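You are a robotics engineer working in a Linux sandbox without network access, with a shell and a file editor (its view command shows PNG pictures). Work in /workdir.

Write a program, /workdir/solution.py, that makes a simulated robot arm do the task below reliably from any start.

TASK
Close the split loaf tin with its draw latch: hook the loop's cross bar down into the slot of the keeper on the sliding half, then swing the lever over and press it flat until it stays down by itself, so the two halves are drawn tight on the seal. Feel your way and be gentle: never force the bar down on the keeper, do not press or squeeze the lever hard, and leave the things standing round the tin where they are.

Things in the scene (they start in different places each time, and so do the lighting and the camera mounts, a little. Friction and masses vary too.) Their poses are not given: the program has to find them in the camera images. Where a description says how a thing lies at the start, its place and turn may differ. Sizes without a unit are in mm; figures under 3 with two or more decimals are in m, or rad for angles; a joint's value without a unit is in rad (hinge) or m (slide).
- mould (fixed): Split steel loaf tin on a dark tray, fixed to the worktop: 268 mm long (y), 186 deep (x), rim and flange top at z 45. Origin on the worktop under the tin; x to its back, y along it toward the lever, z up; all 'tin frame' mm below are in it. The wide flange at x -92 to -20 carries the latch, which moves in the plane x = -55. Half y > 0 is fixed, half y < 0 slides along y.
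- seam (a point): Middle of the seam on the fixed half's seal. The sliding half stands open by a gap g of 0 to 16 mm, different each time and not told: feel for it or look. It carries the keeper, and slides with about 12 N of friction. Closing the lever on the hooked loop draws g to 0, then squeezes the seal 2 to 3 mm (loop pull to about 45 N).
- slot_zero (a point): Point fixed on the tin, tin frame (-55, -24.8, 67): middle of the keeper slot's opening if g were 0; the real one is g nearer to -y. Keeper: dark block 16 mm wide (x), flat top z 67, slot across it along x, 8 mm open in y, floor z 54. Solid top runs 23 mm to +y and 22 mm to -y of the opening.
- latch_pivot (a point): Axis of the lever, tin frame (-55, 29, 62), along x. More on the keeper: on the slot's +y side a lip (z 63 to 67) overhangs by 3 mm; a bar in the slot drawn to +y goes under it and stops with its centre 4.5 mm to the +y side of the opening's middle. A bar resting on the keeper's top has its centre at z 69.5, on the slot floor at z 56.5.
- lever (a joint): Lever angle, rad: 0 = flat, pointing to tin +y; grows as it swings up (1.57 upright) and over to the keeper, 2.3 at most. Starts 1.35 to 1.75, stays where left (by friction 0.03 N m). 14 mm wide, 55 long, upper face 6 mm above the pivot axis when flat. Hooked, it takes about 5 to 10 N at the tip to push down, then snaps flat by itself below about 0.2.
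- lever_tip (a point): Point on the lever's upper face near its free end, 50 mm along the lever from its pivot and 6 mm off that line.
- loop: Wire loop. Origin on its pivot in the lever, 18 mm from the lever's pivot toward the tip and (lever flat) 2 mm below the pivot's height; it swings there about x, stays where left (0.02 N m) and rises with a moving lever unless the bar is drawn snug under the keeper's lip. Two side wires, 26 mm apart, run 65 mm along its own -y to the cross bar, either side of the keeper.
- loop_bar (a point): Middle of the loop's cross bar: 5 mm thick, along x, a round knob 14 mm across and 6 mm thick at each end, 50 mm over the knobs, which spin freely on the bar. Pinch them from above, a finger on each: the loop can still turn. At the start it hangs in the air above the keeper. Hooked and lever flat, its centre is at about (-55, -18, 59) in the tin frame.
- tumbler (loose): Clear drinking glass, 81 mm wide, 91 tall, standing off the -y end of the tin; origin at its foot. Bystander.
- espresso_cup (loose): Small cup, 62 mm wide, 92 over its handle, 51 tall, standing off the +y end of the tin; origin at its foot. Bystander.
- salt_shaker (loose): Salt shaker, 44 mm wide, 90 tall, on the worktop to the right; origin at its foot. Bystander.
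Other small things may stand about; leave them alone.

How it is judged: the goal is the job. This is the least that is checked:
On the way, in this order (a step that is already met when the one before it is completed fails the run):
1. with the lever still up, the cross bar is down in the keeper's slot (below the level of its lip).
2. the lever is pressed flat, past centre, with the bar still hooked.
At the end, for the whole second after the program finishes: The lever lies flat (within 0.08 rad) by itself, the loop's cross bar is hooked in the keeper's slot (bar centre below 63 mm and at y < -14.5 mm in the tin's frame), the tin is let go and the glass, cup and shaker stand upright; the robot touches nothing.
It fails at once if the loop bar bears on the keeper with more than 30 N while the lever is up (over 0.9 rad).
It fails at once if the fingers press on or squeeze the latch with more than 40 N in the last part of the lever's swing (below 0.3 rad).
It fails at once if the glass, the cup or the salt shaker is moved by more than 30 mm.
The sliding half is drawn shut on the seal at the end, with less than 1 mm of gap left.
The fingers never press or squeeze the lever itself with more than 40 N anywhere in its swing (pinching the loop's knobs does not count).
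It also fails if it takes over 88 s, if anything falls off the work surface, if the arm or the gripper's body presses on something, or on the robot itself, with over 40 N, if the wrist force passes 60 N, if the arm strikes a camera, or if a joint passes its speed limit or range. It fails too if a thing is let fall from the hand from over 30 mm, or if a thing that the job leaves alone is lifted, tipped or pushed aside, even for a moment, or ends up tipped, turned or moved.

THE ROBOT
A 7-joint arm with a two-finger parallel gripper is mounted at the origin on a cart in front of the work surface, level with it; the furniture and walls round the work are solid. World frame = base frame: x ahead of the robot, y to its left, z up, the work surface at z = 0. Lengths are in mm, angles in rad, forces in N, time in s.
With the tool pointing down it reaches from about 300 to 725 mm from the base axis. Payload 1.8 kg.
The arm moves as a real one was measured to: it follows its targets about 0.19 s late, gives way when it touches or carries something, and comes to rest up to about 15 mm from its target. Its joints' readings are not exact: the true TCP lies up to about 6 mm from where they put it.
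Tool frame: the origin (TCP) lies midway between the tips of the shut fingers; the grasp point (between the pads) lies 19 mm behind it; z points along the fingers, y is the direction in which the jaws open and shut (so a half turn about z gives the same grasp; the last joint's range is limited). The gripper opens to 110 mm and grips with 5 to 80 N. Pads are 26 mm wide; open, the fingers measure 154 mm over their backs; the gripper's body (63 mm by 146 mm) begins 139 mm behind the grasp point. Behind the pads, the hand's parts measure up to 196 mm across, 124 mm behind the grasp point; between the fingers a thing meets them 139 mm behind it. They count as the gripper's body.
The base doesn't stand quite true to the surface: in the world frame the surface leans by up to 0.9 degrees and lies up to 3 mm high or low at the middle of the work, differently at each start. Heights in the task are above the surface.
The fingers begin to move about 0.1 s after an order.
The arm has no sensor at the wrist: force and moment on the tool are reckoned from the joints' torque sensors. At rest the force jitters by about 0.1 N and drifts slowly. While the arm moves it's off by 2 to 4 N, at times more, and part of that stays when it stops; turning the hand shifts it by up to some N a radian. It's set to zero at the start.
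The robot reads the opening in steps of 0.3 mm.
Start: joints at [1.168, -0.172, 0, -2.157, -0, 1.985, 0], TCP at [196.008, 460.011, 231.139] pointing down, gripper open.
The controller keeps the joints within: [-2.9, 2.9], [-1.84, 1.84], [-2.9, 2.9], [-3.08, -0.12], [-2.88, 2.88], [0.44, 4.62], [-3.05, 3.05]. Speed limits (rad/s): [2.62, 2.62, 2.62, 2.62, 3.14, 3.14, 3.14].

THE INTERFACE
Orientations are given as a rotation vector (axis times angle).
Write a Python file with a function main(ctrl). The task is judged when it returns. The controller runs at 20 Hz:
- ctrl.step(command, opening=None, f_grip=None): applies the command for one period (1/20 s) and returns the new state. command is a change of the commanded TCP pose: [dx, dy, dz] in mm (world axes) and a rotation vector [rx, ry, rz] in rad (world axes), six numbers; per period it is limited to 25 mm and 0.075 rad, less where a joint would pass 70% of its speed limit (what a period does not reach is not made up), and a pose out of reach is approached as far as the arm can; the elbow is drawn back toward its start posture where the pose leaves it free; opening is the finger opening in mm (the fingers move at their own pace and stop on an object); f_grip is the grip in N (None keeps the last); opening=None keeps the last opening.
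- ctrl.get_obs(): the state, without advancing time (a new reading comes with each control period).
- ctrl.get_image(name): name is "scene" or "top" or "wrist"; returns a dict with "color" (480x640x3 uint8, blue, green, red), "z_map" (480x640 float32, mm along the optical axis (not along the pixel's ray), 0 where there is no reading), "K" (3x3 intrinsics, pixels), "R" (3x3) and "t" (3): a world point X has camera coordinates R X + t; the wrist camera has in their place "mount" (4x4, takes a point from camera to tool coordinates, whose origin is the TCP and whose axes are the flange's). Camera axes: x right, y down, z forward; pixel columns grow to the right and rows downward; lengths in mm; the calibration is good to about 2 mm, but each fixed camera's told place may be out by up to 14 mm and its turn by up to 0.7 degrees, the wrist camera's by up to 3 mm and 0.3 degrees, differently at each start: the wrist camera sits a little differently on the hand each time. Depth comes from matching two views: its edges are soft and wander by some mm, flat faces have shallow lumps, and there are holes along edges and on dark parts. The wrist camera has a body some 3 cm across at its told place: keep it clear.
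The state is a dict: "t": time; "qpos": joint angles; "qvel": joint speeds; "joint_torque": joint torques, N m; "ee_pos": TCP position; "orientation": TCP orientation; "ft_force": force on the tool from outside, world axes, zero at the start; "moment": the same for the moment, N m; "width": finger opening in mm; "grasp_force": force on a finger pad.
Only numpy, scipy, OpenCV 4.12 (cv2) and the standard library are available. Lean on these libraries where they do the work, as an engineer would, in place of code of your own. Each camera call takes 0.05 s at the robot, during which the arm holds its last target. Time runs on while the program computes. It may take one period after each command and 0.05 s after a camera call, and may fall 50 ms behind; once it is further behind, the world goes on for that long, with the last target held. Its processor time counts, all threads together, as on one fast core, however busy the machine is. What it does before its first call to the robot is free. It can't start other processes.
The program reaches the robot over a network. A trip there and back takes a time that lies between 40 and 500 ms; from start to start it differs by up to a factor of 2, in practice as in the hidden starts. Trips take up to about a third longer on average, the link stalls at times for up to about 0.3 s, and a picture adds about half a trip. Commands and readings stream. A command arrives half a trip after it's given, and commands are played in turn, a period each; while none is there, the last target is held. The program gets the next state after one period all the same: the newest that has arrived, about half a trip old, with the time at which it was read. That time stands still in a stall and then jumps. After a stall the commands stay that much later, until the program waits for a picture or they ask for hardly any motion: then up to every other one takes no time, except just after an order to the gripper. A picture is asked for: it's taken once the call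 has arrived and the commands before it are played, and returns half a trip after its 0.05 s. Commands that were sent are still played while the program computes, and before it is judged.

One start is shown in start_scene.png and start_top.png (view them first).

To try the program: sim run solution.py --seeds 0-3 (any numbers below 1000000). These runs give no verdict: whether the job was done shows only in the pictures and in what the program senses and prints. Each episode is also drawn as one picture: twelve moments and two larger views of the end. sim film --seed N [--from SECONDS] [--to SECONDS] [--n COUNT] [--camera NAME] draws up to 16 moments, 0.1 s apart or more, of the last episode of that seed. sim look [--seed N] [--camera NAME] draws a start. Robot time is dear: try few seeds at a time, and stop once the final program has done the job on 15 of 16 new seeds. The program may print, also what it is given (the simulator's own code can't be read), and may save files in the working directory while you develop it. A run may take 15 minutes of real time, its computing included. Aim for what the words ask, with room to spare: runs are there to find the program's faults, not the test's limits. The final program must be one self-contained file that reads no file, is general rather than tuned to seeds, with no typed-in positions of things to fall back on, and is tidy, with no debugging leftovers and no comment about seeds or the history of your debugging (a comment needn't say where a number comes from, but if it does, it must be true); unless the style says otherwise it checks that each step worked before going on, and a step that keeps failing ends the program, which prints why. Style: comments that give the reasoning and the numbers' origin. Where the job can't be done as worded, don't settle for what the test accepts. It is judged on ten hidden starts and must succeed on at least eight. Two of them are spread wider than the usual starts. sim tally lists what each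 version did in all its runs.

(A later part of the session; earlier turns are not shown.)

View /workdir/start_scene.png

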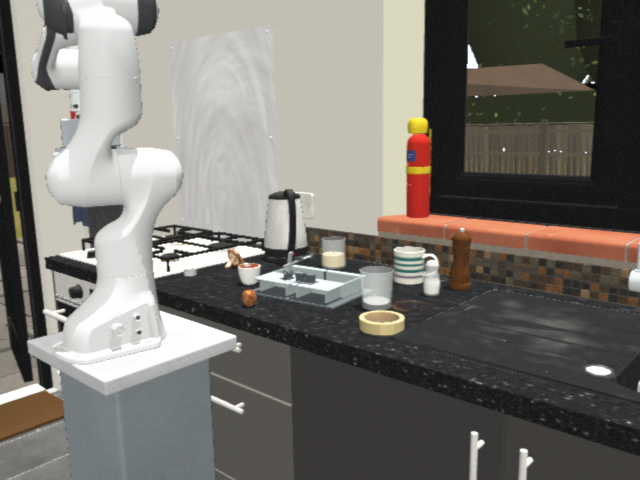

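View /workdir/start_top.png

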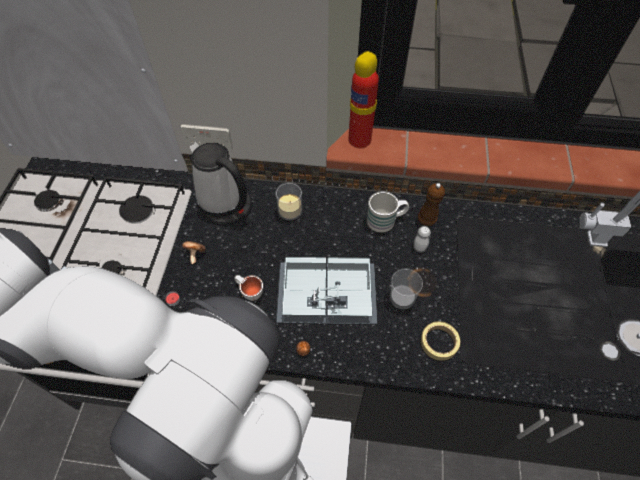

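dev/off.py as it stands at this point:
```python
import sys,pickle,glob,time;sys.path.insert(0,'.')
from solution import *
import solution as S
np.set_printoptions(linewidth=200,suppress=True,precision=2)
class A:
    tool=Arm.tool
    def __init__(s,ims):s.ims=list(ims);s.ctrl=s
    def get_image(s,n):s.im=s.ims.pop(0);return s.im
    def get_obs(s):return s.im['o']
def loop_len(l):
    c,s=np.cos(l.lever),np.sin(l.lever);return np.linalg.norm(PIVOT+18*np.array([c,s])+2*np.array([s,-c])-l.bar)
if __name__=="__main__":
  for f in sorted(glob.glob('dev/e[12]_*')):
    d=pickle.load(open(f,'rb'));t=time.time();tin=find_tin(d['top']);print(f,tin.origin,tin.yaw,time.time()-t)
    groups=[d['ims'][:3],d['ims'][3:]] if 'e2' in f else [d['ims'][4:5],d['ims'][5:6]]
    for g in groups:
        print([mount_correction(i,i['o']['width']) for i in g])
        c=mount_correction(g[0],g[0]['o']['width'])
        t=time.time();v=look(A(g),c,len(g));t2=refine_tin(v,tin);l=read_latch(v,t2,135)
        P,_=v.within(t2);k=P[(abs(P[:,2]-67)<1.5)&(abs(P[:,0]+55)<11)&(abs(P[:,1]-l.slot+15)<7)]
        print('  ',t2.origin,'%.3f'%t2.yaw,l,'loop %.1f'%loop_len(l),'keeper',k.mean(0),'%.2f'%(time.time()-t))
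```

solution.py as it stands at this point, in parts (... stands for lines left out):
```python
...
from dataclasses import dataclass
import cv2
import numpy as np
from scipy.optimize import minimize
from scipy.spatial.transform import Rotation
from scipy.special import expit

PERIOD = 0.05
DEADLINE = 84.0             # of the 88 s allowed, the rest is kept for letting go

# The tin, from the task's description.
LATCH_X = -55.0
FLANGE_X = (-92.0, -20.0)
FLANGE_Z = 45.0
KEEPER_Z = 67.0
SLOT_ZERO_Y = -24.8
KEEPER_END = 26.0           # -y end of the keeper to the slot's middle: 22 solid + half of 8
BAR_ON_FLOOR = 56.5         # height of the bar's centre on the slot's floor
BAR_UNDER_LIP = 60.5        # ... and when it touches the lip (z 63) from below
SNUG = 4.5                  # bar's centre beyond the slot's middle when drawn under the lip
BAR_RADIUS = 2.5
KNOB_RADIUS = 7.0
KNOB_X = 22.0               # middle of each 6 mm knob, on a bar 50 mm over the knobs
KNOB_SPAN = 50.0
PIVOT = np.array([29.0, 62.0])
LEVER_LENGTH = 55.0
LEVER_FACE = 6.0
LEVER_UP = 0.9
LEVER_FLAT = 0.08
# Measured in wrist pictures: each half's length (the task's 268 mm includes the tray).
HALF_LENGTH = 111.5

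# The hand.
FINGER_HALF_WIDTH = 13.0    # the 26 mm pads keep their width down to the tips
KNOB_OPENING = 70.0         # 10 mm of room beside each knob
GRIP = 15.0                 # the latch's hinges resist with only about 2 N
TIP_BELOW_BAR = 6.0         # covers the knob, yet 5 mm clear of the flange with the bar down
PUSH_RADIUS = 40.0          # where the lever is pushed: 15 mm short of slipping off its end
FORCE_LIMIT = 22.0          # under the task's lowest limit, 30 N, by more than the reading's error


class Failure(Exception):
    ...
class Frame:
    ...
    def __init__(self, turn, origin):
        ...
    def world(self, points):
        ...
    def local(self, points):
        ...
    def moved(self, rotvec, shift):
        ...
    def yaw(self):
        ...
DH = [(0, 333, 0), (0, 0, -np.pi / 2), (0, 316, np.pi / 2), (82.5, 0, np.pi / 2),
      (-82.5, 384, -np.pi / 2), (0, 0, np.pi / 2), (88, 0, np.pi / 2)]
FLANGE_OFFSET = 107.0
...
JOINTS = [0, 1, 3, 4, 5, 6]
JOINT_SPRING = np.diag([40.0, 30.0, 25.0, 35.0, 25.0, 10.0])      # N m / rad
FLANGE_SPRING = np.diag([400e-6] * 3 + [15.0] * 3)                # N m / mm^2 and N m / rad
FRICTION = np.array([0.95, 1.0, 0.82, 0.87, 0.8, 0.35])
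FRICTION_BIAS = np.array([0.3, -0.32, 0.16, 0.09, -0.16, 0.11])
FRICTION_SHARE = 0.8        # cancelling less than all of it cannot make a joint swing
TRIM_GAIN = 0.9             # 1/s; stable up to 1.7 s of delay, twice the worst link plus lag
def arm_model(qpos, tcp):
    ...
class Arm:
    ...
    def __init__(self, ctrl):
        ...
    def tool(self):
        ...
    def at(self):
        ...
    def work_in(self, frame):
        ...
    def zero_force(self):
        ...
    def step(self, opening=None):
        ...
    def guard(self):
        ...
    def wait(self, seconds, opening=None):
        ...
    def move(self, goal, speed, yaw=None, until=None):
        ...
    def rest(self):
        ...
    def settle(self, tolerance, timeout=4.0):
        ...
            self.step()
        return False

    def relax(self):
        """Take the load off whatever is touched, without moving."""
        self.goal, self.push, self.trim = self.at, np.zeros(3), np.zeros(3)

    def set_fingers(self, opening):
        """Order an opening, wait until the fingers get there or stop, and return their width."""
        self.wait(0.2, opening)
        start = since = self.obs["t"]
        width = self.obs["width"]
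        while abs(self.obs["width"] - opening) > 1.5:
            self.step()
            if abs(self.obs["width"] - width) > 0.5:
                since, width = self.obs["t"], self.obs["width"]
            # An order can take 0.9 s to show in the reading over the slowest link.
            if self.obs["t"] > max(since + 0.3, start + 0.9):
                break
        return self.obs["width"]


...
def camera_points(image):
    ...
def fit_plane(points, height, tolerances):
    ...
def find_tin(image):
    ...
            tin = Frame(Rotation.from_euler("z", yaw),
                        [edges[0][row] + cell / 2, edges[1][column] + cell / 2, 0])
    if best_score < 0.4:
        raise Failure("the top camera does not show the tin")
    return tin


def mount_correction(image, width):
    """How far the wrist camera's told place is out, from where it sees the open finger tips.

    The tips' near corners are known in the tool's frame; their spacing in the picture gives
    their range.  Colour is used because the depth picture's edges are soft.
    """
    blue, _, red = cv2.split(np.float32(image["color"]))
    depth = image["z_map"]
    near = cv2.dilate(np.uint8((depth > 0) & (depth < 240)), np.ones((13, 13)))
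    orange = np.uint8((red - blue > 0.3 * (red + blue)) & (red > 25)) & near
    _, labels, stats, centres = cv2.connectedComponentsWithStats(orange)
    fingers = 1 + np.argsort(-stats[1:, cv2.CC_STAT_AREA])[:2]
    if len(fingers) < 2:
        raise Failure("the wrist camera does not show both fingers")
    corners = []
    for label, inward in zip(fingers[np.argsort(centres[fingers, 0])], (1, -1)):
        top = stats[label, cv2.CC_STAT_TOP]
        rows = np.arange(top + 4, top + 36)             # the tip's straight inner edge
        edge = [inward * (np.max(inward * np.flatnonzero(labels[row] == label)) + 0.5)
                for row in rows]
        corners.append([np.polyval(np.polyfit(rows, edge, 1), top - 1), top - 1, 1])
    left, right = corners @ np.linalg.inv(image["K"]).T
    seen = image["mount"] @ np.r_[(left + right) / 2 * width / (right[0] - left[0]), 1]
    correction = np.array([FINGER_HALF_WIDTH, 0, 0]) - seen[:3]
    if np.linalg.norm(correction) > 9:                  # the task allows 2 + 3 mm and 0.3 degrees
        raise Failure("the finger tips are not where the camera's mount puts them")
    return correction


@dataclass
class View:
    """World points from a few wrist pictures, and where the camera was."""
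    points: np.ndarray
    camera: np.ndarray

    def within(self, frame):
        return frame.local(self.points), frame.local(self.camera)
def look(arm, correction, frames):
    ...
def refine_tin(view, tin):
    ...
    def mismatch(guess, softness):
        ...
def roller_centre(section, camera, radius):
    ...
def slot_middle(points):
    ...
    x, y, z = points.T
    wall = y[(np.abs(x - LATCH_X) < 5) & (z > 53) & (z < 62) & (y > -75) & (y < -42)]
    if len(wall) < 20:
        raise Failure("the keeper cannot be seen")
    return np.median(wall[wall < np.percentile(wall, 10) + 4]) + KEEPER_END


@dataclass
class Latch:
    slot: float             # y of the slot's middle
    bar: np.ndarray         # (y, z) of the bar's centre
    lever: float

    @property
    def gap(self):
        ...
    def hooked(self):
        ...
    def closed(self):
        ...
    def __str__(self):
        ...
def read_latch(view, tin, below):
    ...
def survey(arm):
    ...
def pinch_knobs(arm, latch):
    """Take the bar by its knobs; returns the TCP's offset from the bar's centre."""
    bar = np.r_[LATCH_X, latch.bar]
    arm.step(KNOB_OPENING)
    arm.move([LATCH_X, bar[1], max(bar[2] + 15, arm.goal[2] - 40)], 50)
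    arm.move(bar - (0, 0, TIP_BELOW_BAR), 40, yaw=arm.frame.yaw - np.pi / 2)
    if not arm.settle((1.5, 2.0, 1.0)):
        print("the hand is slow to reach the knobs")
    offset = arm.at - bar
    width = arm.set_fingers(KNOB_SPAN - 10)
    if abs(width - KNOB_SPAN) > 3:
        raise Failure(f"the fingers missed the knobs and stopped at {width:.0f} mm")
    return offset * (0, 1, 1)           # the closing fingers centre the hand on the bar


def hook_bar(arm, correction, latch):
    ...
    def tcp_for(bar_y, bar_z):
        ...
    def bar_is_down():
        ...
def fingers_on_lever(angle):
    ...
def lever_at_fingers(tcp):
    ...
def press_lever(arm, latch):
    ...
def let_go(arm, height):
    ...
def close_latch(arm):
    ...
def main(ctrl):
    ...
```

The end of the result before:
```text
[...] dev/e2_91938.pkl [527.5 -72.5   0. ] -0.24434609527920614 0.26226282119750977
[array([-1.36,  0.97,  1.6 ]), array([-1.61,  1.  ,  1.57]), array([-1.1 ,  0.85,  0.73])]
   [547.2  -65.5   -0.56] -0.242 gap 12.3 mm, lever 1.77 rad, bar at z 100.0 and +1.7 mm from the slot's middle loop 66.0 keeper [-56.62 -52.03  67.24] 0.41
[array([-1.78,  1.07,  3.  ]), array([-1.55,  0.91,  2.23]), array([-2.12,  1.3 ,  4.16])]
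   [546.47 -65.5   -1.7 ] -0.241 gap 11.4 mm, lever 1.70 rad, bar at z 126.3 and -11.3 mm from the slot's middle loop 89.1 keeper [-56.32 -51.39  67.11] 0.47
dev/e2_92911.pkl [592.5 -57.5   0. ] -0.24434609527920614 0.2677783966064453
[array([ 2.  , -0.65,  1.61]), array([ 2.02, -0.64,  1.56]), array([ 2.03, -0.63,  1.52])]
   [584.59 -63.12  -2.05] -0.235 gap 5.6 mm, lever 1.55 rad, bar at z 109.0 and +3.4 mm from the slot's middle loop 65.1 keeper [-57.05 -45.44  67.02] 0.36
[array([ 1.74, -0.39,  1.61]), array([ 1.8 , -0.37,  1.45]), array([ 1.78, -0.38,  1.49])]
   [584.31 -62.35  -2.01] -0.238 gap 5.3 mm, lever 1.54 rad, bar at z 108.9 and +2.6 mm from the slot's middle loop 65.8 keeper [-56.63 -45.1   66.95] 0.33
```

```bash
cd /workdir; cat > dev/v6.py <<'E'
import numpy as np,pickle,cv2,glob
rows=[]
for f in sorted(glob.glob('dev/e2_*')):
    d=pickle.load(open(f,'rb'));im=d['ims'][0];c=im['color']
    b,_,r=cv2.split(np.float32(c));m=np.uint8((r-b>0.3*(r+b))&(r>25))*255
    row=[]
    for sl in (np.s_[250:330,190:250],np.s_[250:330,440:500]):
        row+=[cv2.resize(c[sl],None,fx=6,fy=6,interpolation=0),cv2.resize(cv2.cvtColor(m[sl],8),None,fx=6,fy=6,interpolation=0)]
    rows.append(np.hstack(row))
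cv2.imwrite('dev/a.png',np.vstack(rows))
E
python3 dev/v6.py
```

View /workdir/dev/a.png

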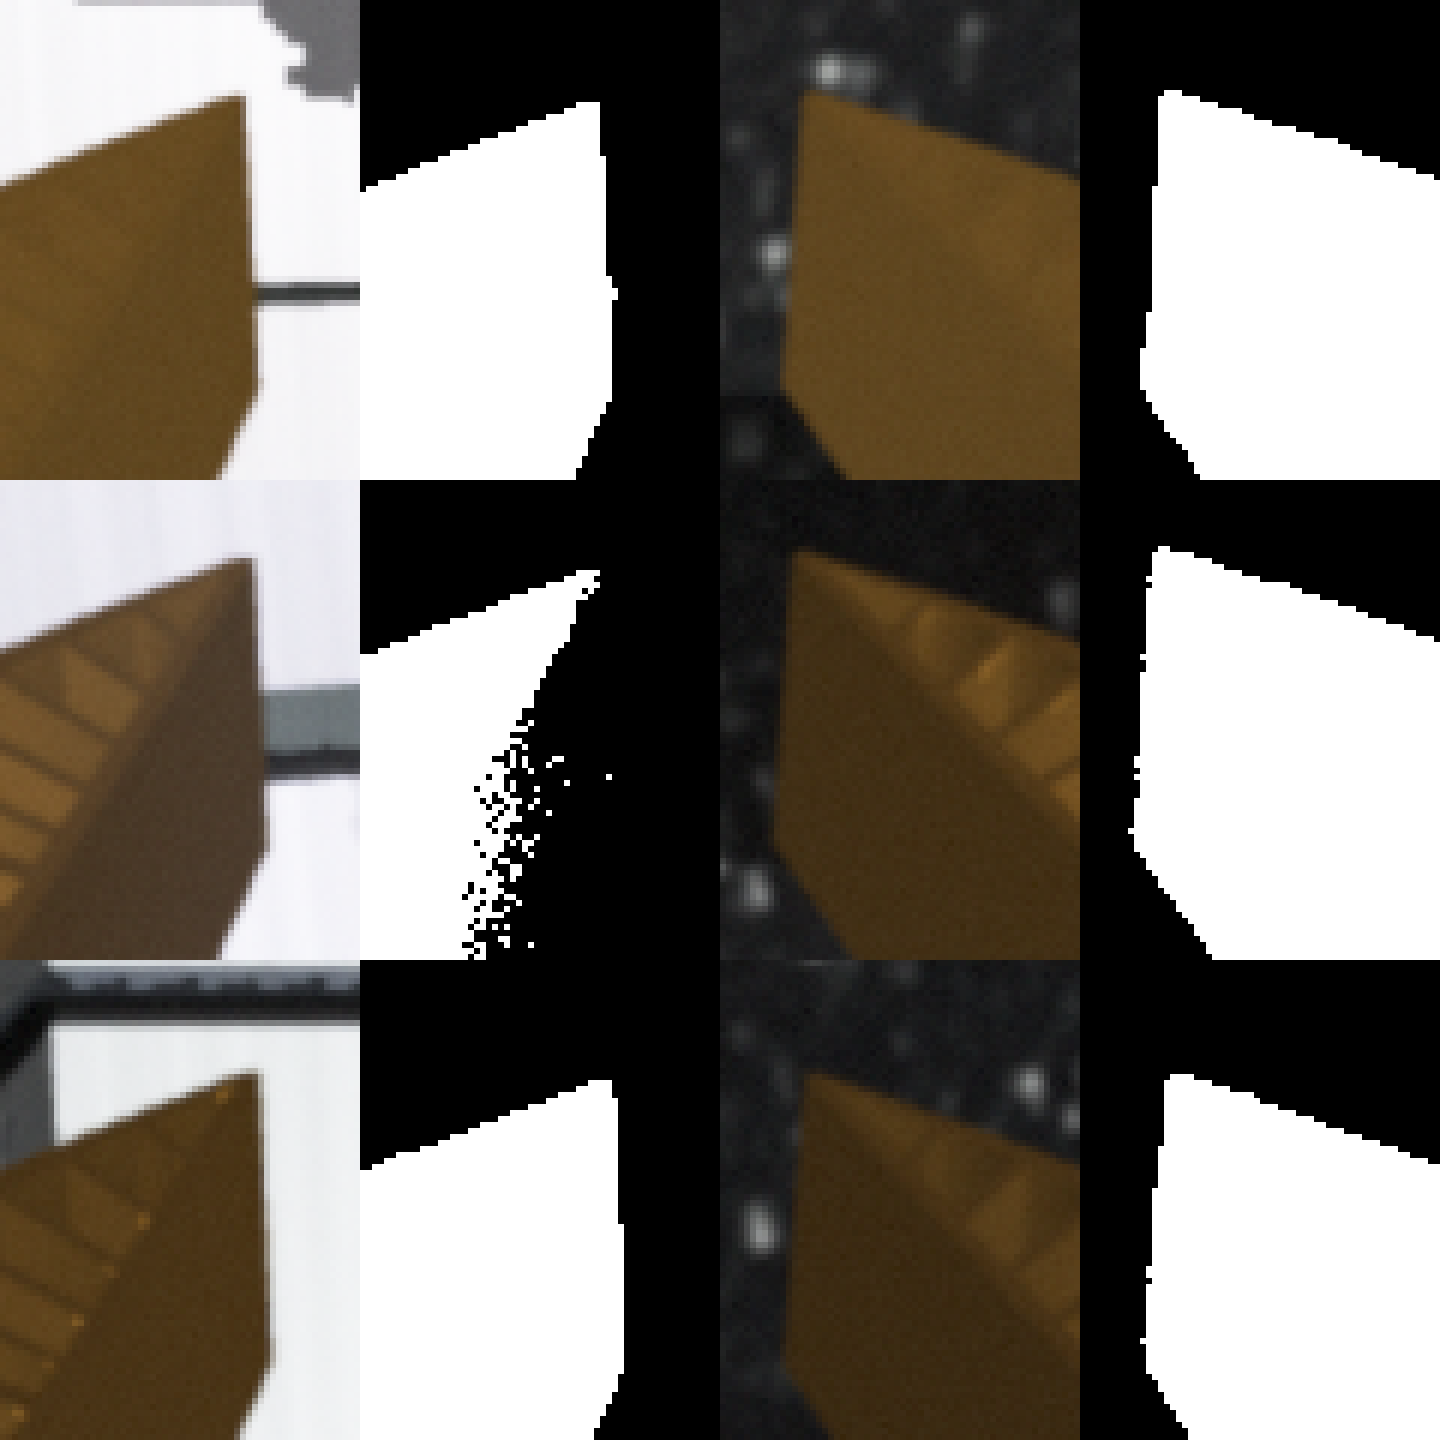

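```bash
cd /workdir; cat > dev/v7.py <<'E'
import sys;sys.path.insert(0,'dev')
from off import *
exec(open('dev/v5.py').read().split('rows=[]')[0].split('tr=lambda')[1].split('\n',1)[1])
fr=[]
for f in sorted(glob.glob('dev/e2_*')):
    d=pickle.load(open(f,'rb'));im=d['ims'][0];M=im['mount']
    F=np.vstack([camera_points(i) for i in d['ims'][:3]])@M[:3,:3].T+M[:3,3];F=F[F[:,2]<10]
    fr.append(np.hstack([plot(F[:,[0,2]],(-40,50),(-160,10),4),plot(F[:,[1,2]],(-110,110),(-160,10),4)]))
    # flange edges
    tin=find_tin(d['top']);v=look(A(d['ims'][:3]),np.zeros(3),3);t2=refine_tin(v,tin);P,cam=v.within(t2)
    P=P[P[:,2]<49];S_=cam[:2]+(cam[2]-45)/(cam[2]-P[:,2:])*(P[:,:2]-cam[:2]);k=(abs(P[:,2]-25)<8)
    print([np.median(S_[k&(abs(S_[:,0]-x)<7)&(abs(S_[:,1])>30)&(abs(S_[:,1])<100),0]) for x in(-92,-20)],[np.median(S_[k&(abs(S_[:,0]+55)<25)&(abs(S_[:,1]-y)<15),1]) for y in(111,-115)],cam)
cv2.imwrite('dev/b.png',np.vstack(fr))
E
python3 dev/v7.py
```

View /workdir/dev/b.png

```text
[np.float64(-93.51648176118451), np.float64(-18.483793191195957)] [np.float64(111.32632153957007), np.float64(-118.36717228988401)] [ -34.61 -142.39  387.7 ]
[np.float64(-94.28015689863722), np.float64(-17.94924102350688)] [np.float64(111.85904413086644), np.float64(-129.93676607835255)] [ -63.26 -141.39  388.11]
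[np.float64(-94.07854629857829), np.float64(-18.010075487590562)] [np.float64(110.22947148680652), np.float64(-124.47292088371584)] [ -31.51 -104.5   391.31]
```

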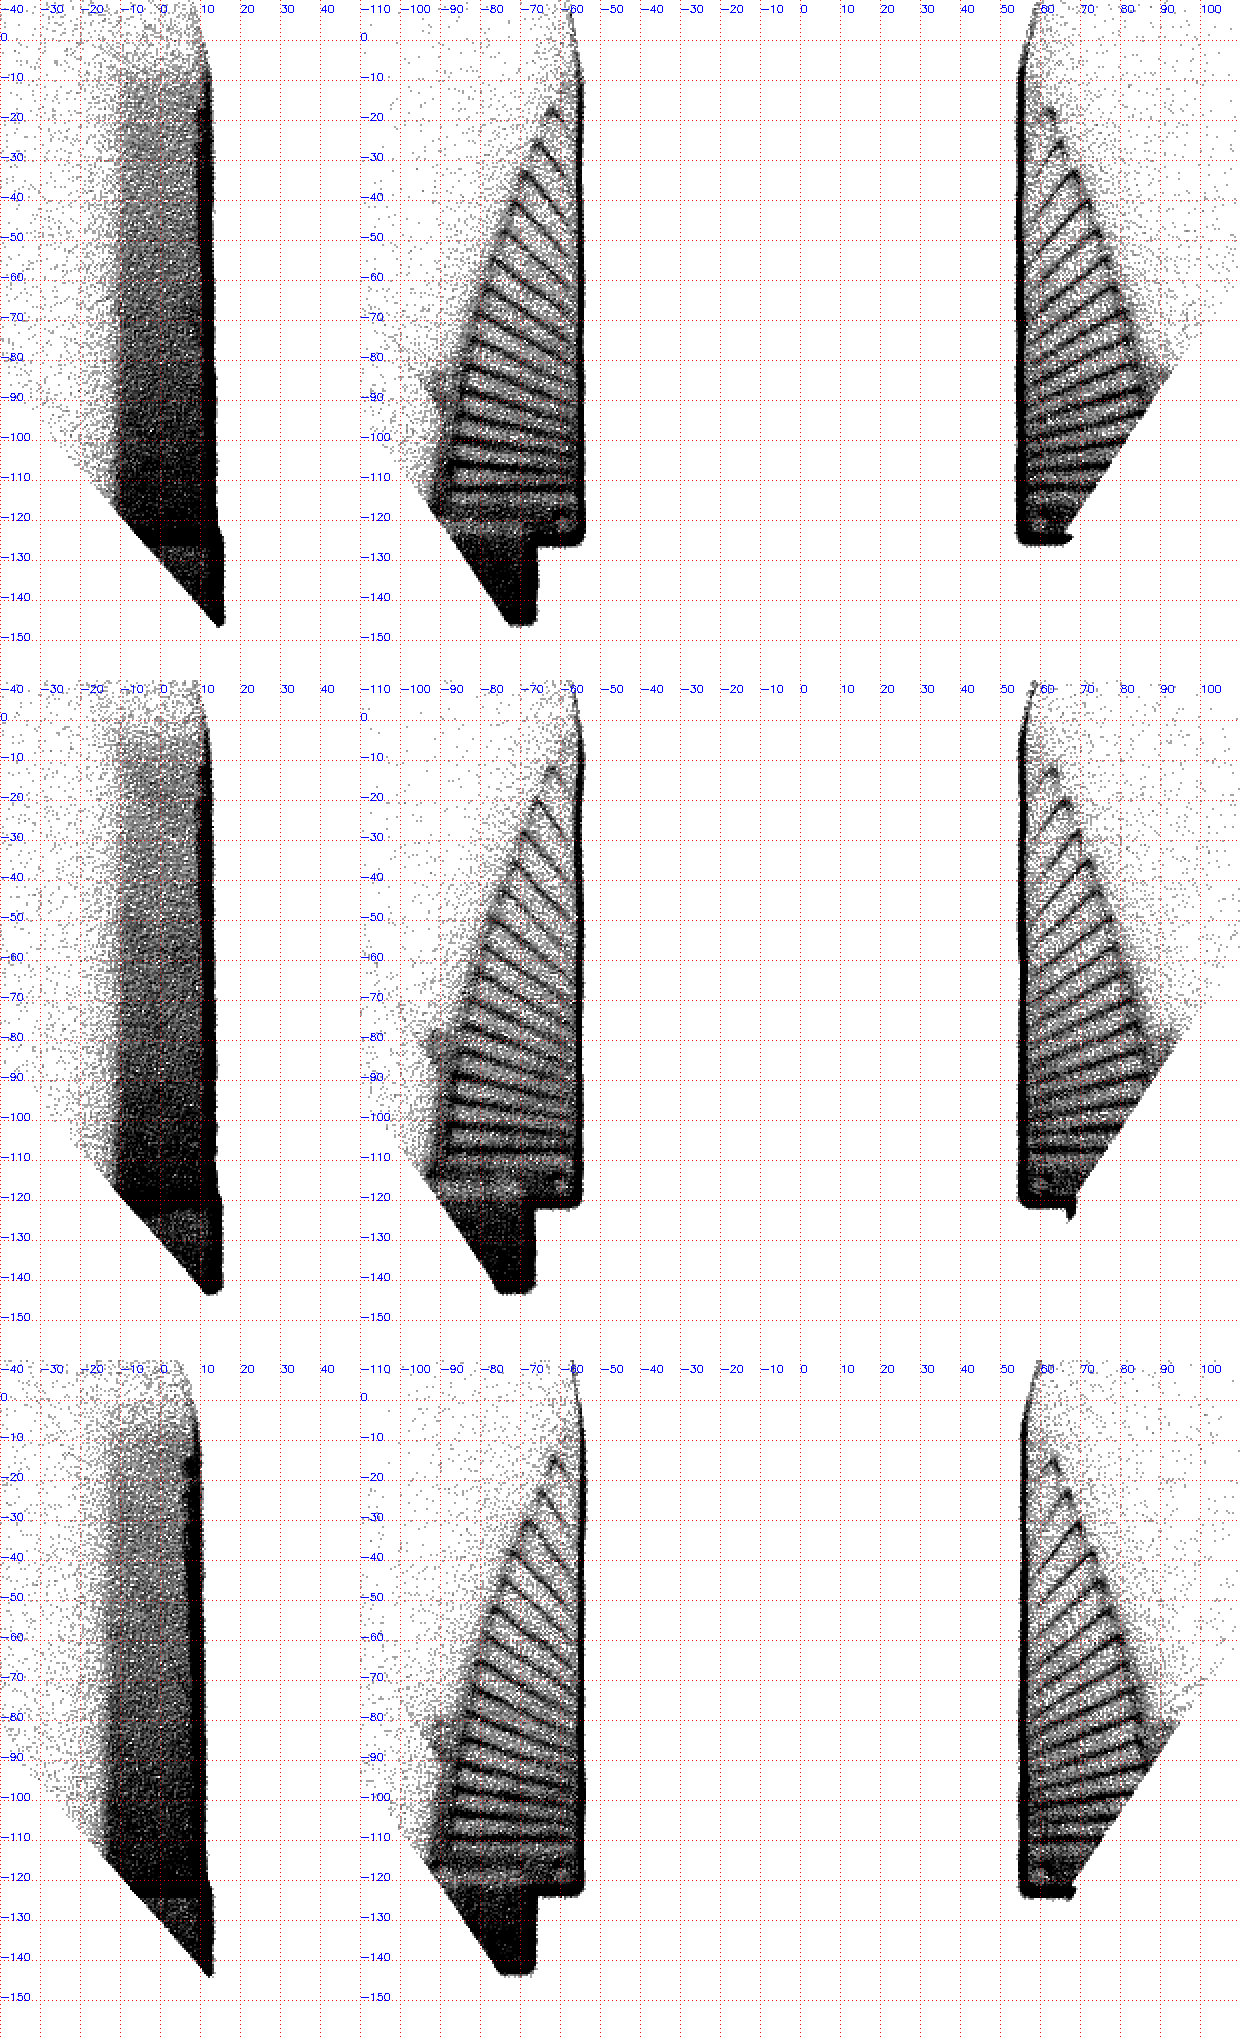

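```bash
cd /workdir; python3 - <<'E'
s=open('solution.py').read()
a=s.index('def mount_correction');b=s.index('@dataclass\nclass View')
s=s[:a]+'''def mount_correction(image, width):
    """How far the wrist camera's told place is out, from three flat faces of the open fingers."""
    x, y, z = (camera_points(image) @ image["mount"][:3, :3].T + image["mount"][:3, 3]).T
    tips = (z > -45) & (z < -15)
    pads = [tips & (np.abs(x) < 7) & (np.abs(y - side * width / 2) < 8) for side in (-1, 1)]
    if min(pad.sum() for pad in pads) < 100:
        raise Failure("the wrist camera does not show both fingers")
    middle = np.mean([np.median(y[pad]) for pad in pads])
    roots = (np.abs(np.abs(y - middle) - width / 2 - 6) < 2.5) & (np.abs(x) < 6) & (z < -110)
    correction = np.array([FINGER_HALF_WIDTH - np.percentile(x[tips], 95), -middle,
                           -FINGER_LENGTH - np.median(z[roots])])
    if not np.linalg.norm(correction) < 9:      # the task allows 2 + 3 mm and 0.3 degrees
        raise Failure("the fingers are not where the camera's mount puts them")
    return correction


'''+s[b:]
s=s.replace('''FLANGE_X = (-92.0, -20.0)
''','')
s=s.replace('''# Measured in wrist pictures: each half's length (the task's 268 mm includes the tray).
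HALF_LENGTH = 111.5
''','''# Measured in wrist pictures.
HALF_LENGTH = 111.5         # y of the fixed half's end; the task's 268 mm includes the tray
FLANGE_X = (-92.0, -16.0)   # the flange together with the top of the wall beside it
''')
s=s.replace('''KNOB_OPENING = 70.0 ''','''FINGER_LENGTH = 123.0       # tip to the flat face at the root, measured in wrist pictures
KNOB_OPENING = 70.0 ''')
open('solution.py','w').write(s)
E
python3 dev/off.py
cat > dev/tail.py <<'E'

# ---- dev logging
import pickle
_main=main;_log=[];_ims=[];_step=Arm.step;_marks=[]
def _lstep(s,opening=None):
    try:_step(s,opening)
    finally:_log.append(np.r_[s.obs['t'],s.goal,s.at,s.frame.turn.inv().apply(s.obs['ft_force']),s.push,s.trim,s.obs['width'],s.obs['grasp_force'],s.obs['qpos']])
Arm.step=_lstep
np.set_printoptions(linewidth=200,suppress=True,precision=1)
def _wrap(name):
    f=getattr(Arm,name)
    def g(s,*a,**k):
        t=s.obs['t'];r=f(s,*a,**k)
        _marks.append('%5.1f %4.1f %-11s goal %s err %s F %s trim %s %s'%(s.obs['t'],s.obs['t']-t,name,s.goal,s.at-s.goal,_log[-1][7:10]-(0 if s.force_zero is None else s.frame.turn.inv().apply(s.force_zero)),s.trim,'' if r is None else r));return r
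    setattr(Arm,name,g)
for n in('move','settle','rest','set_fingers'):_wrap(n)
_sm=slot_middle;_rc=roller_centre
def slot_middle(p):
    r=_sm(p);_marks.append('   slot %.1f'%r);return r
def roller_centre(*a):
    r=_rc(*a);_marks.append('   roller %s'%r);return r
_look=look
def look(arm,c,n):
    v=_look(arm,c,n);P,cam=v.within(arm.frame);_ims.append(dict(t=arm.obs['t'],P=np.float32(P[(abs(P[:,0]+55)<45)&(abs(P[:,1])<130)]),cam=cam,at=arm.at,c=c,frame=(arm.frame.origin,arm.frame.yaw)));return v
def main(ctrl):
    try:_main(ctrl)
    finally:
        o=_ims[-1]['frame'] if _ims else (np.zeros(3),0);tag='%d_%d'%(o[0][0],o[0][1])
        print('tag',tag,'yaw %.2f'%o[1],'corr',_ims and _ims[-1]['c'])
        open(f'/workdir/dev/L_{tag}.txt','w').write('\n'.join(_marks)+'\n')
        pickle.dump(dict(log=np.array(_log),ims=_ims),open(f'/workdir/dev/L_{tag}.pkl','wb'))
E
cat solution.py dev/tail.py > dev/run.py; sim run dev/run.py --seeds 0-1; cat dev/L_*.txt
```

```text
dev/e1_83005.pkl [557.5  77.5   0. ] 0.24434609527920614 0.3011610507965088
[array([1.77, 2.05, 0.92])]
seed 0: ran (86.97 s, 1.11 s of it while the program computed)
  peaks (forces smoothed over 0.04 s; joint_speed as a share of its limit): {'wrist_N': 4.56, 'joint_speed': 0.24}
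  printed:
    10.0 s: gap 0.4 mm, lever 1.41 rad, bar at z 118.6 and +8.1 mm from the slot's middle
    27.9 s: gap -0.6 mm, lever 1.07 rad, bar at z 56.1 and +2.6 mm from the slot's middle
    42.9 s: gap -0.8 mm, lever 1.07 rad, bar at z 56.3 and +2.3 mm from the slot's middle
    57.3 s: gap -1.0 mm, lever 1.04 rad, bar at z 56.2 and +2.6 mm from the slot's middle
    71.8 s: gap -0.8 mm, lever 1.03 rad, bar at z 56.3 and +2.8 mm from the slot's middle
    Giving up: time is up
    tag 539_-134 yaw -0.28 corr [ 2.  -0.8  1.7]
seed 1: ran (43.63 s, 0.53 s of it while the program computed)
  peaks (forces smoothed over 0.04 s; joint_speed as a share of its limit): {'wrist_N': 20.21, 'joint_speed': 0.22}
  printed:
    9.5 s: gap 12.6 mm, lever 1.45 rad, bar at z 117.1 and +16.6 mm from the slot's middle
    25.8 s: gap 11.5 mm, lever 1.77 rad, bar at z 56.4 and +3.2 mm from the slot's middle
    37.3 s: the hand met 24 N
    42.1 s: gap 0.5 mm, lever 0.01 rad, bar at z 60.4 and +6.6 mm from the slot's middle
    The latch is closed.
    tag 567_67 yaw 0.28 corr [1.9 2.  1. ]
seed 0 drawn, picture: /workdir/pics/film_11_0.png
seed 1 drawn, picture: /workdir/pics/film_11_1.png
2 run
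  3.8  3.8 move        goal [-55. -45. 220.] err [-16.2  11.4   1.2] F [  2.9 -15.1  -0.3] trim [0. 0. 0.] 
  4.4  0.6 move        goal [-55. -45. 175.] err [ 1.9 -2.  33.7] F [  1.  -15.4  -1.1] trim [0. 0. 0.] 
  6.9  2.5 rest        goal [-55. -45. 175.] err [ 0.5 -1.7  0.1] F [  0.8 -13.5  -0.5] trim [0. 0. 0.] 
  7.8  0.3 move        goal [-55. -45. 160.] err [ 7.   5.9 11.4] F [  1.7 -14.   -1.7] trim [0. 0. 0.] 
  9.3  1.5 rest        goal [-55. -45. 160.] err [ 0.5 -2.6  0.1] F [  0.7 -15.6   0. ] trim [0. 0. 0.] 
   roller [-17.1 118.6]
   slot -25.2
 11.0  0.7 move        goal [-55.  -17.1 133.6] err [  0.3 -10.6  12.6] F [ 0.4  1.9 -0.6] trim [0. 0. 0.] 
 11.6  0.5 move        goal [-55.  -17.1 112.6] err [ 0.2  0.7 16.5] F [-0.7  2.6 -0.6] trim [0. 0. 0.] 
 12.1  0.5 settle      goal [-55.  -17.1 112.6] err [-0.9 -0.4 -0.8] F [ 1.7  2.6 -0.9] trim [0. 0. 0.] True
 13.2  1.2 set_fingers goal [-55.  -17.1 112.6] err [-0.4 -0.4 -0.7] F [ 1.6  2.9 -1.3] trim [0. 0. 0.] 47.888
 14.7  1.5 move        goal [-55.  -26.5  69.7] err [-0.9 -2.7  8.5] F [ 0.3 -0.3 -0.9] trim [0. 0. 0.] 
 16.5  1.8 settle      goal [-55.  -26.5  69.7] err [-0.9 -1.9  0.3] F [-0.1 -0.8 -0.3] trim [ 1.1  2.9 -0.3] True
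 17.0  0.5 rest        goal [-55.  -26.5  69.7] err [-0.9 -1.4  0.3] F [-0.1 -0.8 -0.5] trim [ 1.1  2.9 -0.3] 
   slot -24.3
   roller [-27.5  77. ]
 18.1  0.3 move        goal [-55.  -25.8  66.5] err [-0.9 -2.2  3.5] F [-0.1 -0.8 -0.6] trim [ 1.1  2.9 -0.3] 
 19.8  1.7 settle      goal [-55.  -25.8  66.5] err [-0.8 -1.  -0.1] F [ 0.4 -0.9  0.2] trim [ 2.   4.4 -0.2] True
 21.3  1.5 move        goal [-55.  -25.8  48.5] err [-0.8  1.9  3.3] F [-1.4  4.9  1.2] trim [ 2.   4.4 -0.2] 
 21.8  0.5 rest        goal [-55.  -25.8  48.5] err [-0.8  2.6  1. ] F [-1.4  5.7  0.4] trim [ 2.   4.4 -0.2] 
 22.4  0.6 move        goal [-55.  -20.3  48.5] err [-0.8 -2.9  1. ] F [-1.4  5.   0.3] trim [ 2.   0.  -0.2] 
 23.9  0.5 rest        goal [-55.  -20.3  48.5] err [-0.8 -0.7  0.8] F [-1.3 -0.8  0.5] trim [ 2.   0.  -0.2] 
 25.0  0.7 set_fingers goal [-55.8 -21.   49.3] err [ 0.3 -0.1  0.1] F [-0.5  3.3 -0.4] trim [0. 0. 0.] 89.644
 26.2  1.3 move        goal [-55.8 -21.  125. ] err [  2.   0. -24.] F [-0.9  2.3 -1. ] trim [0. 0. 0.] 
 26.5  0.2 move        goal [-55. -35. 130.] err [  0.9  14.1 -10.4] F [-0.8  2.4  0.1] trim [0. 0. 0.] 
 26.7  0.2 set_fingers goal [-55. -35. 130.] err [ 0.8 13.7 -3.9] F [-0.6  2.5 -1.5] trim [0. 0. 0.] 89.936
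 27.3  0.6 rest        goal [-55. -35. 130.] err [ 1.2 -0.8 -0.3] F [ 0.4  4.  -1.4] trim [0. 0. 0.] 
   roller [-21.6  56.1]
   slot -24.2
 28.9  0.8 move        goal [-55.  -21.6  90. ] err [-2.5 -8.3 27.7] F [-0.9  4.7  0. ] trim [0. 0. 0.] 
 29.8  0.9 move        goal [-55.  -21.6  50.1] err [ 0.3  0.9 28.7] F [-0.5  4.6 -0.1] trim [0. 0. 0.] 
 30.5  0.7 settle      goal [-55.  -21.6  50.1] err [-0.9 -0.5 -0.3] F [ 0.9  3.7 -0.2] trim [0.1 0.  0. ] True
 31.6  1.2 set_fingers goal [-55.  -21.6  50.1] err [-0.7 -0.4 -0.3] F [0.3 3.  0.5] trim [0.1 0.  0. ] 47.888
 32.3  0.6 move        goal [-55.  -25.6  70.2] err [ -0.5   3.5 -19.7] F [-0.7  3.4 -0.8] trim [0.1 0.  0. ] 
 32.9  0.7 settle      goal [-55.  -25.6  70.2] err [-0.8  0.2 -0.6] F [-1.9  1.9  0.7] trim [0.2 0.  0.1] True
 33.5  0.6 rest        goal [-55.  -25.6  70.2] err [-0.8  0.1 -0.6] F [-1.5  2.1  0.8] trim [0.2 0.  0.1] 
   slot -24.0
   roller [-24.1  76. ]
 34.6  0.3 move        goal [-55.  -26.4  67. ] err [-0.8  0.9  2.5] F [-1.5  2.1  0.8] trim [0.2 0.  0.1] 
 35.3  0.7 settle      goal [-55.  -26.4  67. ] err [-0.8  0.9  1.4] F [-1.5  3.1  0.8] trim [ 0.3 -0.1 -0.1] True
 36.8  1.5 move        goal [-55.  -26.4  49. ] err [-0.9  0.9  4. ] F [-0.3  2.2 -0. ] trim [ 0.3 -0.1 -0.1] 
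 37.3  0.5 rest        goal [-55.  -26.4  49. ] err [-0.9  1.   1.6] F [0.7 2.5 0.2] trim [ 0.3 -0.1 -0.1] 
 37.9  0.6 move        goal [-55.  -20.9  49. ] err [-0.9 -4.   1.3] F [ 1.1 -1.3 -0.4] trim [ 0.3  0.  -0.1] 
 39.4  0.6 rest        goal [-55.  -20.9  49. ] err [-0.8 -1.   0.7] F [ 0.3 -2.9  0.7] trim [ 0.3  0.  -0.1] 
 40.1  0.5 set_fingers goal [-55.8 -21.9  49.8] err [ 0.1 -0.1  0.1] F [ 1.1  1.1 -1.1] trim [0. 0. 0.] 89.06
 41.3  1.2 move        goal [-55.8 -21.9 125. ] err [  1.8  -0.1 -14.6] F [ 2.3  0.3 -1.7] trim [0. 0. 0.] 
 41.6  0.2 move        goal [-55. -35. 130.] err [ 0.8 13.  -4.9] F [ 0.8  1.4 -1.7] trim [0. 0. 0.] 
 41.8  0.2 set_fingers goal [-55. -35. 130.] err [ 0.4 10.1 -3.1] F [ 0.8  1.3 -1.8] trim [0. 0. 0.] 89.936
 42.4  0.5 rest        goal [-55. -35. 130.] err [ 1.1 -0.6 -0.5] F [ 1.7 -0.3 -2.4] trim [0. 0. 0.] 
   roller [-21.7  56.3]
   slot -24.0
 43.8  0.8 move        goal [-55.  -21.7  90. ] err [-0.4 -5.1 18.3] F [ 1.3  0.  -1.2] trim [0. 0. 0.] 
 44.8  0.9 move        goal [-55.  -21.7  50.3] err [-0.3  0.  17.9] F [ 0.8 -0.4 -1.3] trim [0. 0. 0.] 
 45.3  0.5 settle      goal [-55.  -21.7  50.3] err [-0.9 -0.4 -0.3] F [ 1.8 -1.1 -2. ] trim [0. 0. 0.] True
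 46.4  1.1 set_fingers goal [-55.  -21.7  50.3] err [-0.8  0.3 -0.3] F [ 0.9 -1.4 -1.7] trim [0. 0. 0.] 47.888
 47.1  0.7 move        goal [-55.  -25.4  70.2] err [ -0.8   2.7 -15.8] F [ 0.5  0.2 -2.9] trim [0. 0. 0.] 
 47.6  0.5 settle      goal [-55.  -25.4  70.2] err [-0.8  0.5 -0.6] F [ 0.4 -0.3 -1.7] trim [0. 0. 0.] True
 48.1  0.5 rest        goal [-55.  -25.4  70.2] err [-0.8  0.5 -0.6] F [ 0.6 -0.6 -1.7] trim [0. 0. 0.] 
   slot -23.8
   roller [-24.5  75.8]
 49.2  0.3 move        goal [-55.  -25.2  67.3] err [-0.8  0.3  2.3] F [ 0.7 -0.6 -1.6] trim [0. 0. 0.] 
 49.7  0.5 settle      goal [-55.  -25.2  67.3] err [-0.8  0.3  1.4] F [ 1.2 -0.1 -1.4] trim [0. 0. 0.] True
 51.2  1.5 move        goal [-55.  -25.2  49.3] err [-0.9  0.8  5.3] F [-0.7  1.7  0.9] trim [0. 0. 0.] 
 51.8  0.5 rest        goal [-55.  -25.2  49.3] err [-0.9  0.9  1.8] F [0.1 3.1 0.7] trim [0. 0. 0.] 
 52.4  0.6 move        goal [-55.  -19.7  49.3] err [-0.9 -4.2  1.6] F [ 0.2 -0.6 -0.9] trim [0. 0. 0.] 
 53.8  0.5 rest        goal [-55.  -19.7  49.3] err [-0.8 -1.1  0.7] F [-0.2 -4.7  0.9] trim [0. 0. 0.] 
 54.5  0.5 set_fingers goal [-55.8 -20.8  50. ] err [ 0.  -0.1  0. ] F [ 0.1 -0.4  0. ] trim [0. 0. 0.] 89.06
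 55.8  1.2 move        goal [-55.8 -20.8 125. ] err [  1.7  -0.1 -15.2] F [ 0.1 -1.   0.3] trim [0. 0. 0.] 
 56.1  0.2 move        goal [-55. -35. 130.] err [ 0.8 14.1 -5. ] F [ 0.3 -0.1 -0.3] trim [0. 0. 0.] 
 56.3  0.3 set_fingers goal [-55. -35. 130.] err [ 0.4  8.3 -2.5] F [-0.1 -0.3 -0.5] trim [0. 0. 0.] 89.936
 56.9  0.5 rest        goal [-55. -35. 130.] err [ 1.1 -0.8 -0.5] F [0.5 0.3 1.5] trim [0. 0. 0.] 
   roller [-21.3  56.2]
   slot -23.8
 58.2  0.8 move        goal [-55.  -21.3  90. ] err [-0.3 -5.1 17.8] F [-0.3 -1.1  1.1] trim [0. 0. 0.] 
 59.2  0.9 move        goal [-55.  -21.3  50.2] err [-0.5 -0.2 13.7] F [-0.5  0.1  0.3] trim [0. 0. 0.] 
 59.7  0.6 settle      goal [-55.  -21.3  50.2] err [-0.8 -0.2 -0.3] F [ 0.7  1.  -0.1] trim [0. 0. 0.] True
 60.9  1.2 set_fingers goal [-55.  -21.3  50.2] err [-0.8  0.3 -0.3] F [ 1.1  0.5 -0.2] trim [0. 0. 0.] 47.888
 61.6  0.7 move        goal [-55.  -25.   70.2] err [ -0.8   2.7 -15.5] F [-1.1  0.9 -3.3] trim [0. 0. 0.] 
 62.1  0.5 settle      goal [-55.  -25.   70.2] err [-0.7  0.3 -0.5] F [ 0.1  1.8 -0.6] trim [0. 0. 0.] True
 62.6  0.5 rest        goal [-55.  -25.   70.2] err [-0.7  0.3 -0.5] F [-0.   1.6 -0.7] trim [0. 0. 0.] 
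   slot -23.5
   roller [-24.2  76. ]
 63.7  0.3 move        goal [-55.  -25.   67.2] err [-0.7  0.3  2.5] F [ 0.   1.6 -0.6] trim [0. 0. 0.] 
 64.2  0.6 settle      goal [-55.  -25.   67.2] err [-0.8  0.3  1.4] F [0.1 1.4 0.4] trim [ 0.  -0.  -0.1] True
 65.6  1.3 move        goal [-55.  -25.   49.2] err [-0.9  0.7  6.6] F [-0.4  0.9  0.5] trim [ 0.  -0.  -0.1] 
 66.2  0.6 rest        goal [-55.  -25.   49.2] err [-0.9  0.8  2. ] F [0.7 0.4 0.8] trim [ 0.  -0.  -0.1] 
 66.7  0.5 move        goal [-55.  -19.5  49.2] err [-0.9 -4.2  1.4] F [ 1.  -3.3 -0.1] trim [ 0.   0.  -0.1] 
 68.2  0.5 rest        goal [-55.  -19.5  49.2] err [-0.8 -1.2  0.7] F [ 0.3 -6.2  2.2] trim [ 0.   0.  -0.1] 
 68.9  0.5 set_fingers goal [-55.8 -20.7  49.9] err [ 0.  -0.1  0. ] F [ 0.3 -2.1  0.3] trim [0. 0. 0.] 89.06
 70.2  1.2 move        goal [-55.8 -20.7 125. ] err [  1.8  -0.1 -17.2] F [ 0.3 -0.5 -0.6] trim [0. 0. 0.] 
 70.5  0.2 move        goal [-55. -35. 130.] err [ 0.8 14.2 -4.9] F [0.5 0.5 1.1] trim [0. 0. 0.] 
 70.7  0.2 set_fingers goal [-55. -35. 130.] err [ 0.4 11.4 -3.2] F [ 0.7 -0.   0.6] trim [0. 0. 0.] 89.936
 71.2  0.5 rest        goal [-55. -35. 130.] err [ 1.1 -0.9 -0.5] F [-0.3 -1.8 -0.6] trim [0. 0. 0.] 
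   roller [-21.2  56.3]
   slot -24.0
 72.7  0.8 move        goal [-55.  -21.2  90. ] err [-0.3 -4.8 17.1] F [-1.3 -2.1  0.8] trim [0. 0. 0.] 
 73.6  1.0 move        goal [-55.  -21.2  50.3] err [-0.5 -0.2 13.6] F [-0.9 -1.6 -0.1] trim [0. 0. 0.] 
 74.1  0.5 settle      goal [-55.  -21.2  50.3] err [-0.9 -0.3 -0.3] F [-1.  -1.   0.2] trim [0. 0. 0.] True
 75.3  1.2 set_fingers goal [-55.  -21.2  50.3] err [-0.8  0.3 -0.3] F [-1.7 -1.2  0.5] trim [0. 0. 0.] 47.888
 75.9  0.6 move        goal [-55.  -25.3  70.2] err [ -0.8   3.  -15.4] F [-1.7 -0.6 -1.9] trim [0. 0. 0.] 
 76.4  0.5 settle      goal [-55.  -25.3  70.2] err [-0.7  0.6 -0.6] F [-1.4 -0.7 -0.5] trim [0. 0. 0.] True
 76.9  0.5 rest        goal [-55.  -25.3  70.2] err [-0.7  0.6 -0.6] F [-1.5 -0.8 -1. ] trim [0. 0. 0.] 
   slot -24.0
   roller [-24.2  75.9]
 78.0  0.3 move        goal [-55.  -25.5  67.2] err [-0.7  0.8  2.4] F [-1.6 -0.7 -0.9] trim [0. 0. 0.] 
 78.5  0.5 settle      goal [-55.  -25.5  67.2] err [-0.8  0.7  1.5] F [-1.1 -0.  -0.6] trim [0. 0. 0.] True
 80.0  1.5 move        goal [-55.  -25.5  49.2] err [-0.9  0.7  7. ] F [ 0.6 -0.2  0.9] trim [0. 0. 0.] 
 80.6  0.6 rest        goal [-55.  -25.5  49.2] err [-0.9  0.9  1.8] F [1.4 1.  1.3] trim [0. 0. 0.] 
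 81.1  0.6 move        goal [-55.  -20.   49.2] err [-0.9 -4.2  1.5] F [ 1.4 -3.   0.3] trim [0. 0. 0.] 
 82.7  0.5 rest        goal [-55.  -20.   49.2] err [-0.8 -1.   0.8] F [ 0.8 -5.8  3.4] trim [0. 0. 0.] 
 83.3  0.5 set_fingers goal [-55.8 -21.   50. ] err [ 0.  -0.1  0. ] F [ 1.7 -1.5  1.5] trim [0. 0. 0.] 89.06
 84.5  0.2 set_fingers goal [-54.5 -21.2  64.2] err [ 0.2  0.  22. ] F [ 0.9 -0.4  1.7] trim [0. 0. 0.] 89.936
 85.5  1.0 move        goal [-54.5 -21.2 130. ] err [ 1.5  0.  -7.2] F [ 1.8 -1.9 -0.4] trim [0. 0. 0.] 
  3.2  3.2 move        goal [-55. -45. 220.] err [-23.9  45.1   2.6] F [-5.5  6.2  0.7] trim [0. 0. 0.] 
  3.8  0.6 move        goal [-55. -45. 175.] err [-1.4 -3.8 42.4] F [-5.5  9.3 -1.3] trim [0. 0. 0.] 
  5.7  1.9 rest        goal [-55. -45. 175.] err [ 1.2  2.2 -0.1] F [-6.5  7.8  1.3] trim [0. 0. 0.] 
  7.0  0.5 move        goal [-55. -45. 160.] err [-10.   10.6  13.1] F [-6.   8.5  0.7] trim [0. 0. 0.] 
  8.3  1.3 rest        goal [-55. -45. 160.] err [1.  2.1 1.2] F [-4.9  7.4  1.3] trim [0. 0. 0.] 
   roller [-20.9 117.1]
   slot -37.4
 10.4  0.7 move        goal [-55.  -20.9 132.1] err [ -0.7 -14.9  21.8] F [ 1.1 -0.6  1. ] trim [0. 0. 0.] 
 10.9  0.5 move        goal [-55.  -20.9 111.1] err [-0.   0.5 19.5] F [ 1.8 -0.7 -0.9] trim [0. 0. 0.] 
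 11.7  0.8 settle      goal [-55.  -20.9 111.1] err [-1.1 -1.7 -0.8] F [ 1.  -1.5 -0.9] trim [0.2 0.2 0.1] True
 12.8  1.1 set_fingers goal [-55.  -20.9 111.1] err [ 0.3 -0.1 -0.3] F [-0.1 -0.1 -1.1] trim [0.2 0.2 0.1] 47.888
 14.3  1.5 move        goal [-55.  -40.1  69.7] err [-0.1  4.6  9.9] F [-0.   0.8 -0.8] trim [0.2 0.2 0.1] 
 14.9  0.5 settle      goal [-55.  -40.1  69.7] err [-0.2  1.9  0.5] F [ 0.9  1.7 -1.1] trim [0.2 0.2 0.1] True
 15.4  0.5 rest        goal [-55.  -40.1  69.7] err [-0.2  1.9  0.5] F [ 0.9  1.7 -1.2] trim [0.2 0.2 0.1] 
   slot -35.3
   roller [-36.8  77.5]
 17.0  0.4 move        goal [-55.  -37.6  66.2] err [-0.2 -0.6  4. ] F [ 0.6  1.8 -1.2] trim [0.2 0.2 0.1] 
 17.6  0.6 settle      goal [-55.  -37.6  66.2] err [-0.1 -0.2  1.2] F [ 0.4 -1.2 -1. ] trim [0.2 0.2 0. ] True
 19.1  1.5 move        goal [-55.  -37.6  48.2] err [-0.1  1.1  5.6] F [0.2 0.2 0.4] trim [0.2 0.2 0. ] 
 19.7  0.5 rest        goal [-55.  -37.6  48.2] err [-0.1  1.4  1.6] F [0.8 0.3 0.4] trim [0.2 0.2 0. ] 
 20.2  0.5 move        goal [-55.  -32.1  48.2] err [-0.  -4.1  1.6] F [ 0.5 -0.6  0.4] trim [0.2 0.  0. ] 
 21.7  0.5 rest        goal [-55.  -32.1  48.2] err [ 0.5 -0.8  1.1] F [-3.1 -5.2  5.4] trim [0.2 0.  0. ] 
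 22.6  0.7 set_fingers goal [-54.5 -33.   49.3] err [-0.2 -0.3  0.1] F [-0.  -0.9  0.4] trim [0. 0. 0.] 89.936
 23.9  1.2 move        goal [-54.5 -33.  125. ] err [  1.9  -0.9 -23.4] F [ 0.2 -0.  -0.2] trim [0. 0. 0.] 
 24.1  0.2 move        goal [-55. -35. 130.] err [ 2.3  1.6 -8.7] F [-1.   1.1  0.6] trim [0. 0. 0.] 
 24.4  0.2 set_fingers goal [-55. -35. 130.] err [ 2.3  2.4 -3.9] F [-0.8  1.2  0.7] trim [0. 0. 0.] 89.936
 24.9  0.6 rest        goal [-55. -35. 130.] err [ 1.3 -0.2 -0.4] F [0.1 1.3 0.4] trim [0. 0. 0.] 
   roller [-33.   56.4]
   slot -36.3
 26.5  0.7 set_fingers goal [-55. -35. 130.] err [ 1.3  0.2 -0.4] F [0.3 1.2 0.1] trim [0. 0. 0.] 1.46
 27.2  0.6 move        goal [-55.  -13.3 115. ] err [  0.7 -17.8  13.3] F [ 0.2 -0.7  0.2] trim [0. 0. 0.] 
 27.4  0.3 move        goal [-55.  -13.3 102. ] err [-2.5 -6.5 20.2] F [-0.5  1.2  0.1] trim [0. 0. 0.] 
 28.2  0.7 settle      goal [-55.  -13.3 102. ] err [-0.4  1.7 -0.4] F [1.3 0.9 0.3] trim [ 0.1 -0.3 -0.1] True
 38.2  0.9 move        goal [-57.9  60.9 125. ] err [  2.6   1.6 -38.1] F [ 0.6 -0.6 -1.3] trim [0. 0. 0.] 
 39.5  1.2 move        goal [-55. -35. 130.] err [-2.6 50.9 -0.6] F [-1.4  0.8  0.8] trim [0. 0. 0.] 
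 39.7  0.2 set_fingers goal [-55. -35. 130.] err [-1.3 30.3 -0.2] F [-1.2  0.3 -0.2] trim [0. 0. 0.] 89.936
 41.1  1.4 rest        goal [-55. -35. 130.] err [1.2 2.7 0.1] F [-0.4 -0.1  0. ] trim [0. 0. 0.] 
   roller [-18.7  60.4]
   slot -25.3
Traceback (most recent call last):
  File "/workdir/dev/off.py", line 19, in <module>
    t=time.time();v=look(A(g),c,len(g));t2=refine_tin(v,tin);l=read_latch(v,t2,135)
                                           ~~~~~~~~~~^^^^^^^
  File "/workdir/solution.py", line 347, in refine_tin
    slope_x, slope_y, height = fit_plane(points, np.median(points[on_flange, 2]), (6, 3, 1.5, 1))
                               ~~~~~~~~~^^^^^^^^^^^^^^^^^^^^^^^^^^^^^^^^^^^^^^^^^^^^^^^^^^^^^^^^^
  File "/workdir/solution.py", line 262, in fit_plane
    raise Failure("no flat surface where one should be")
solution.Failure: no flat surface where one should be
```

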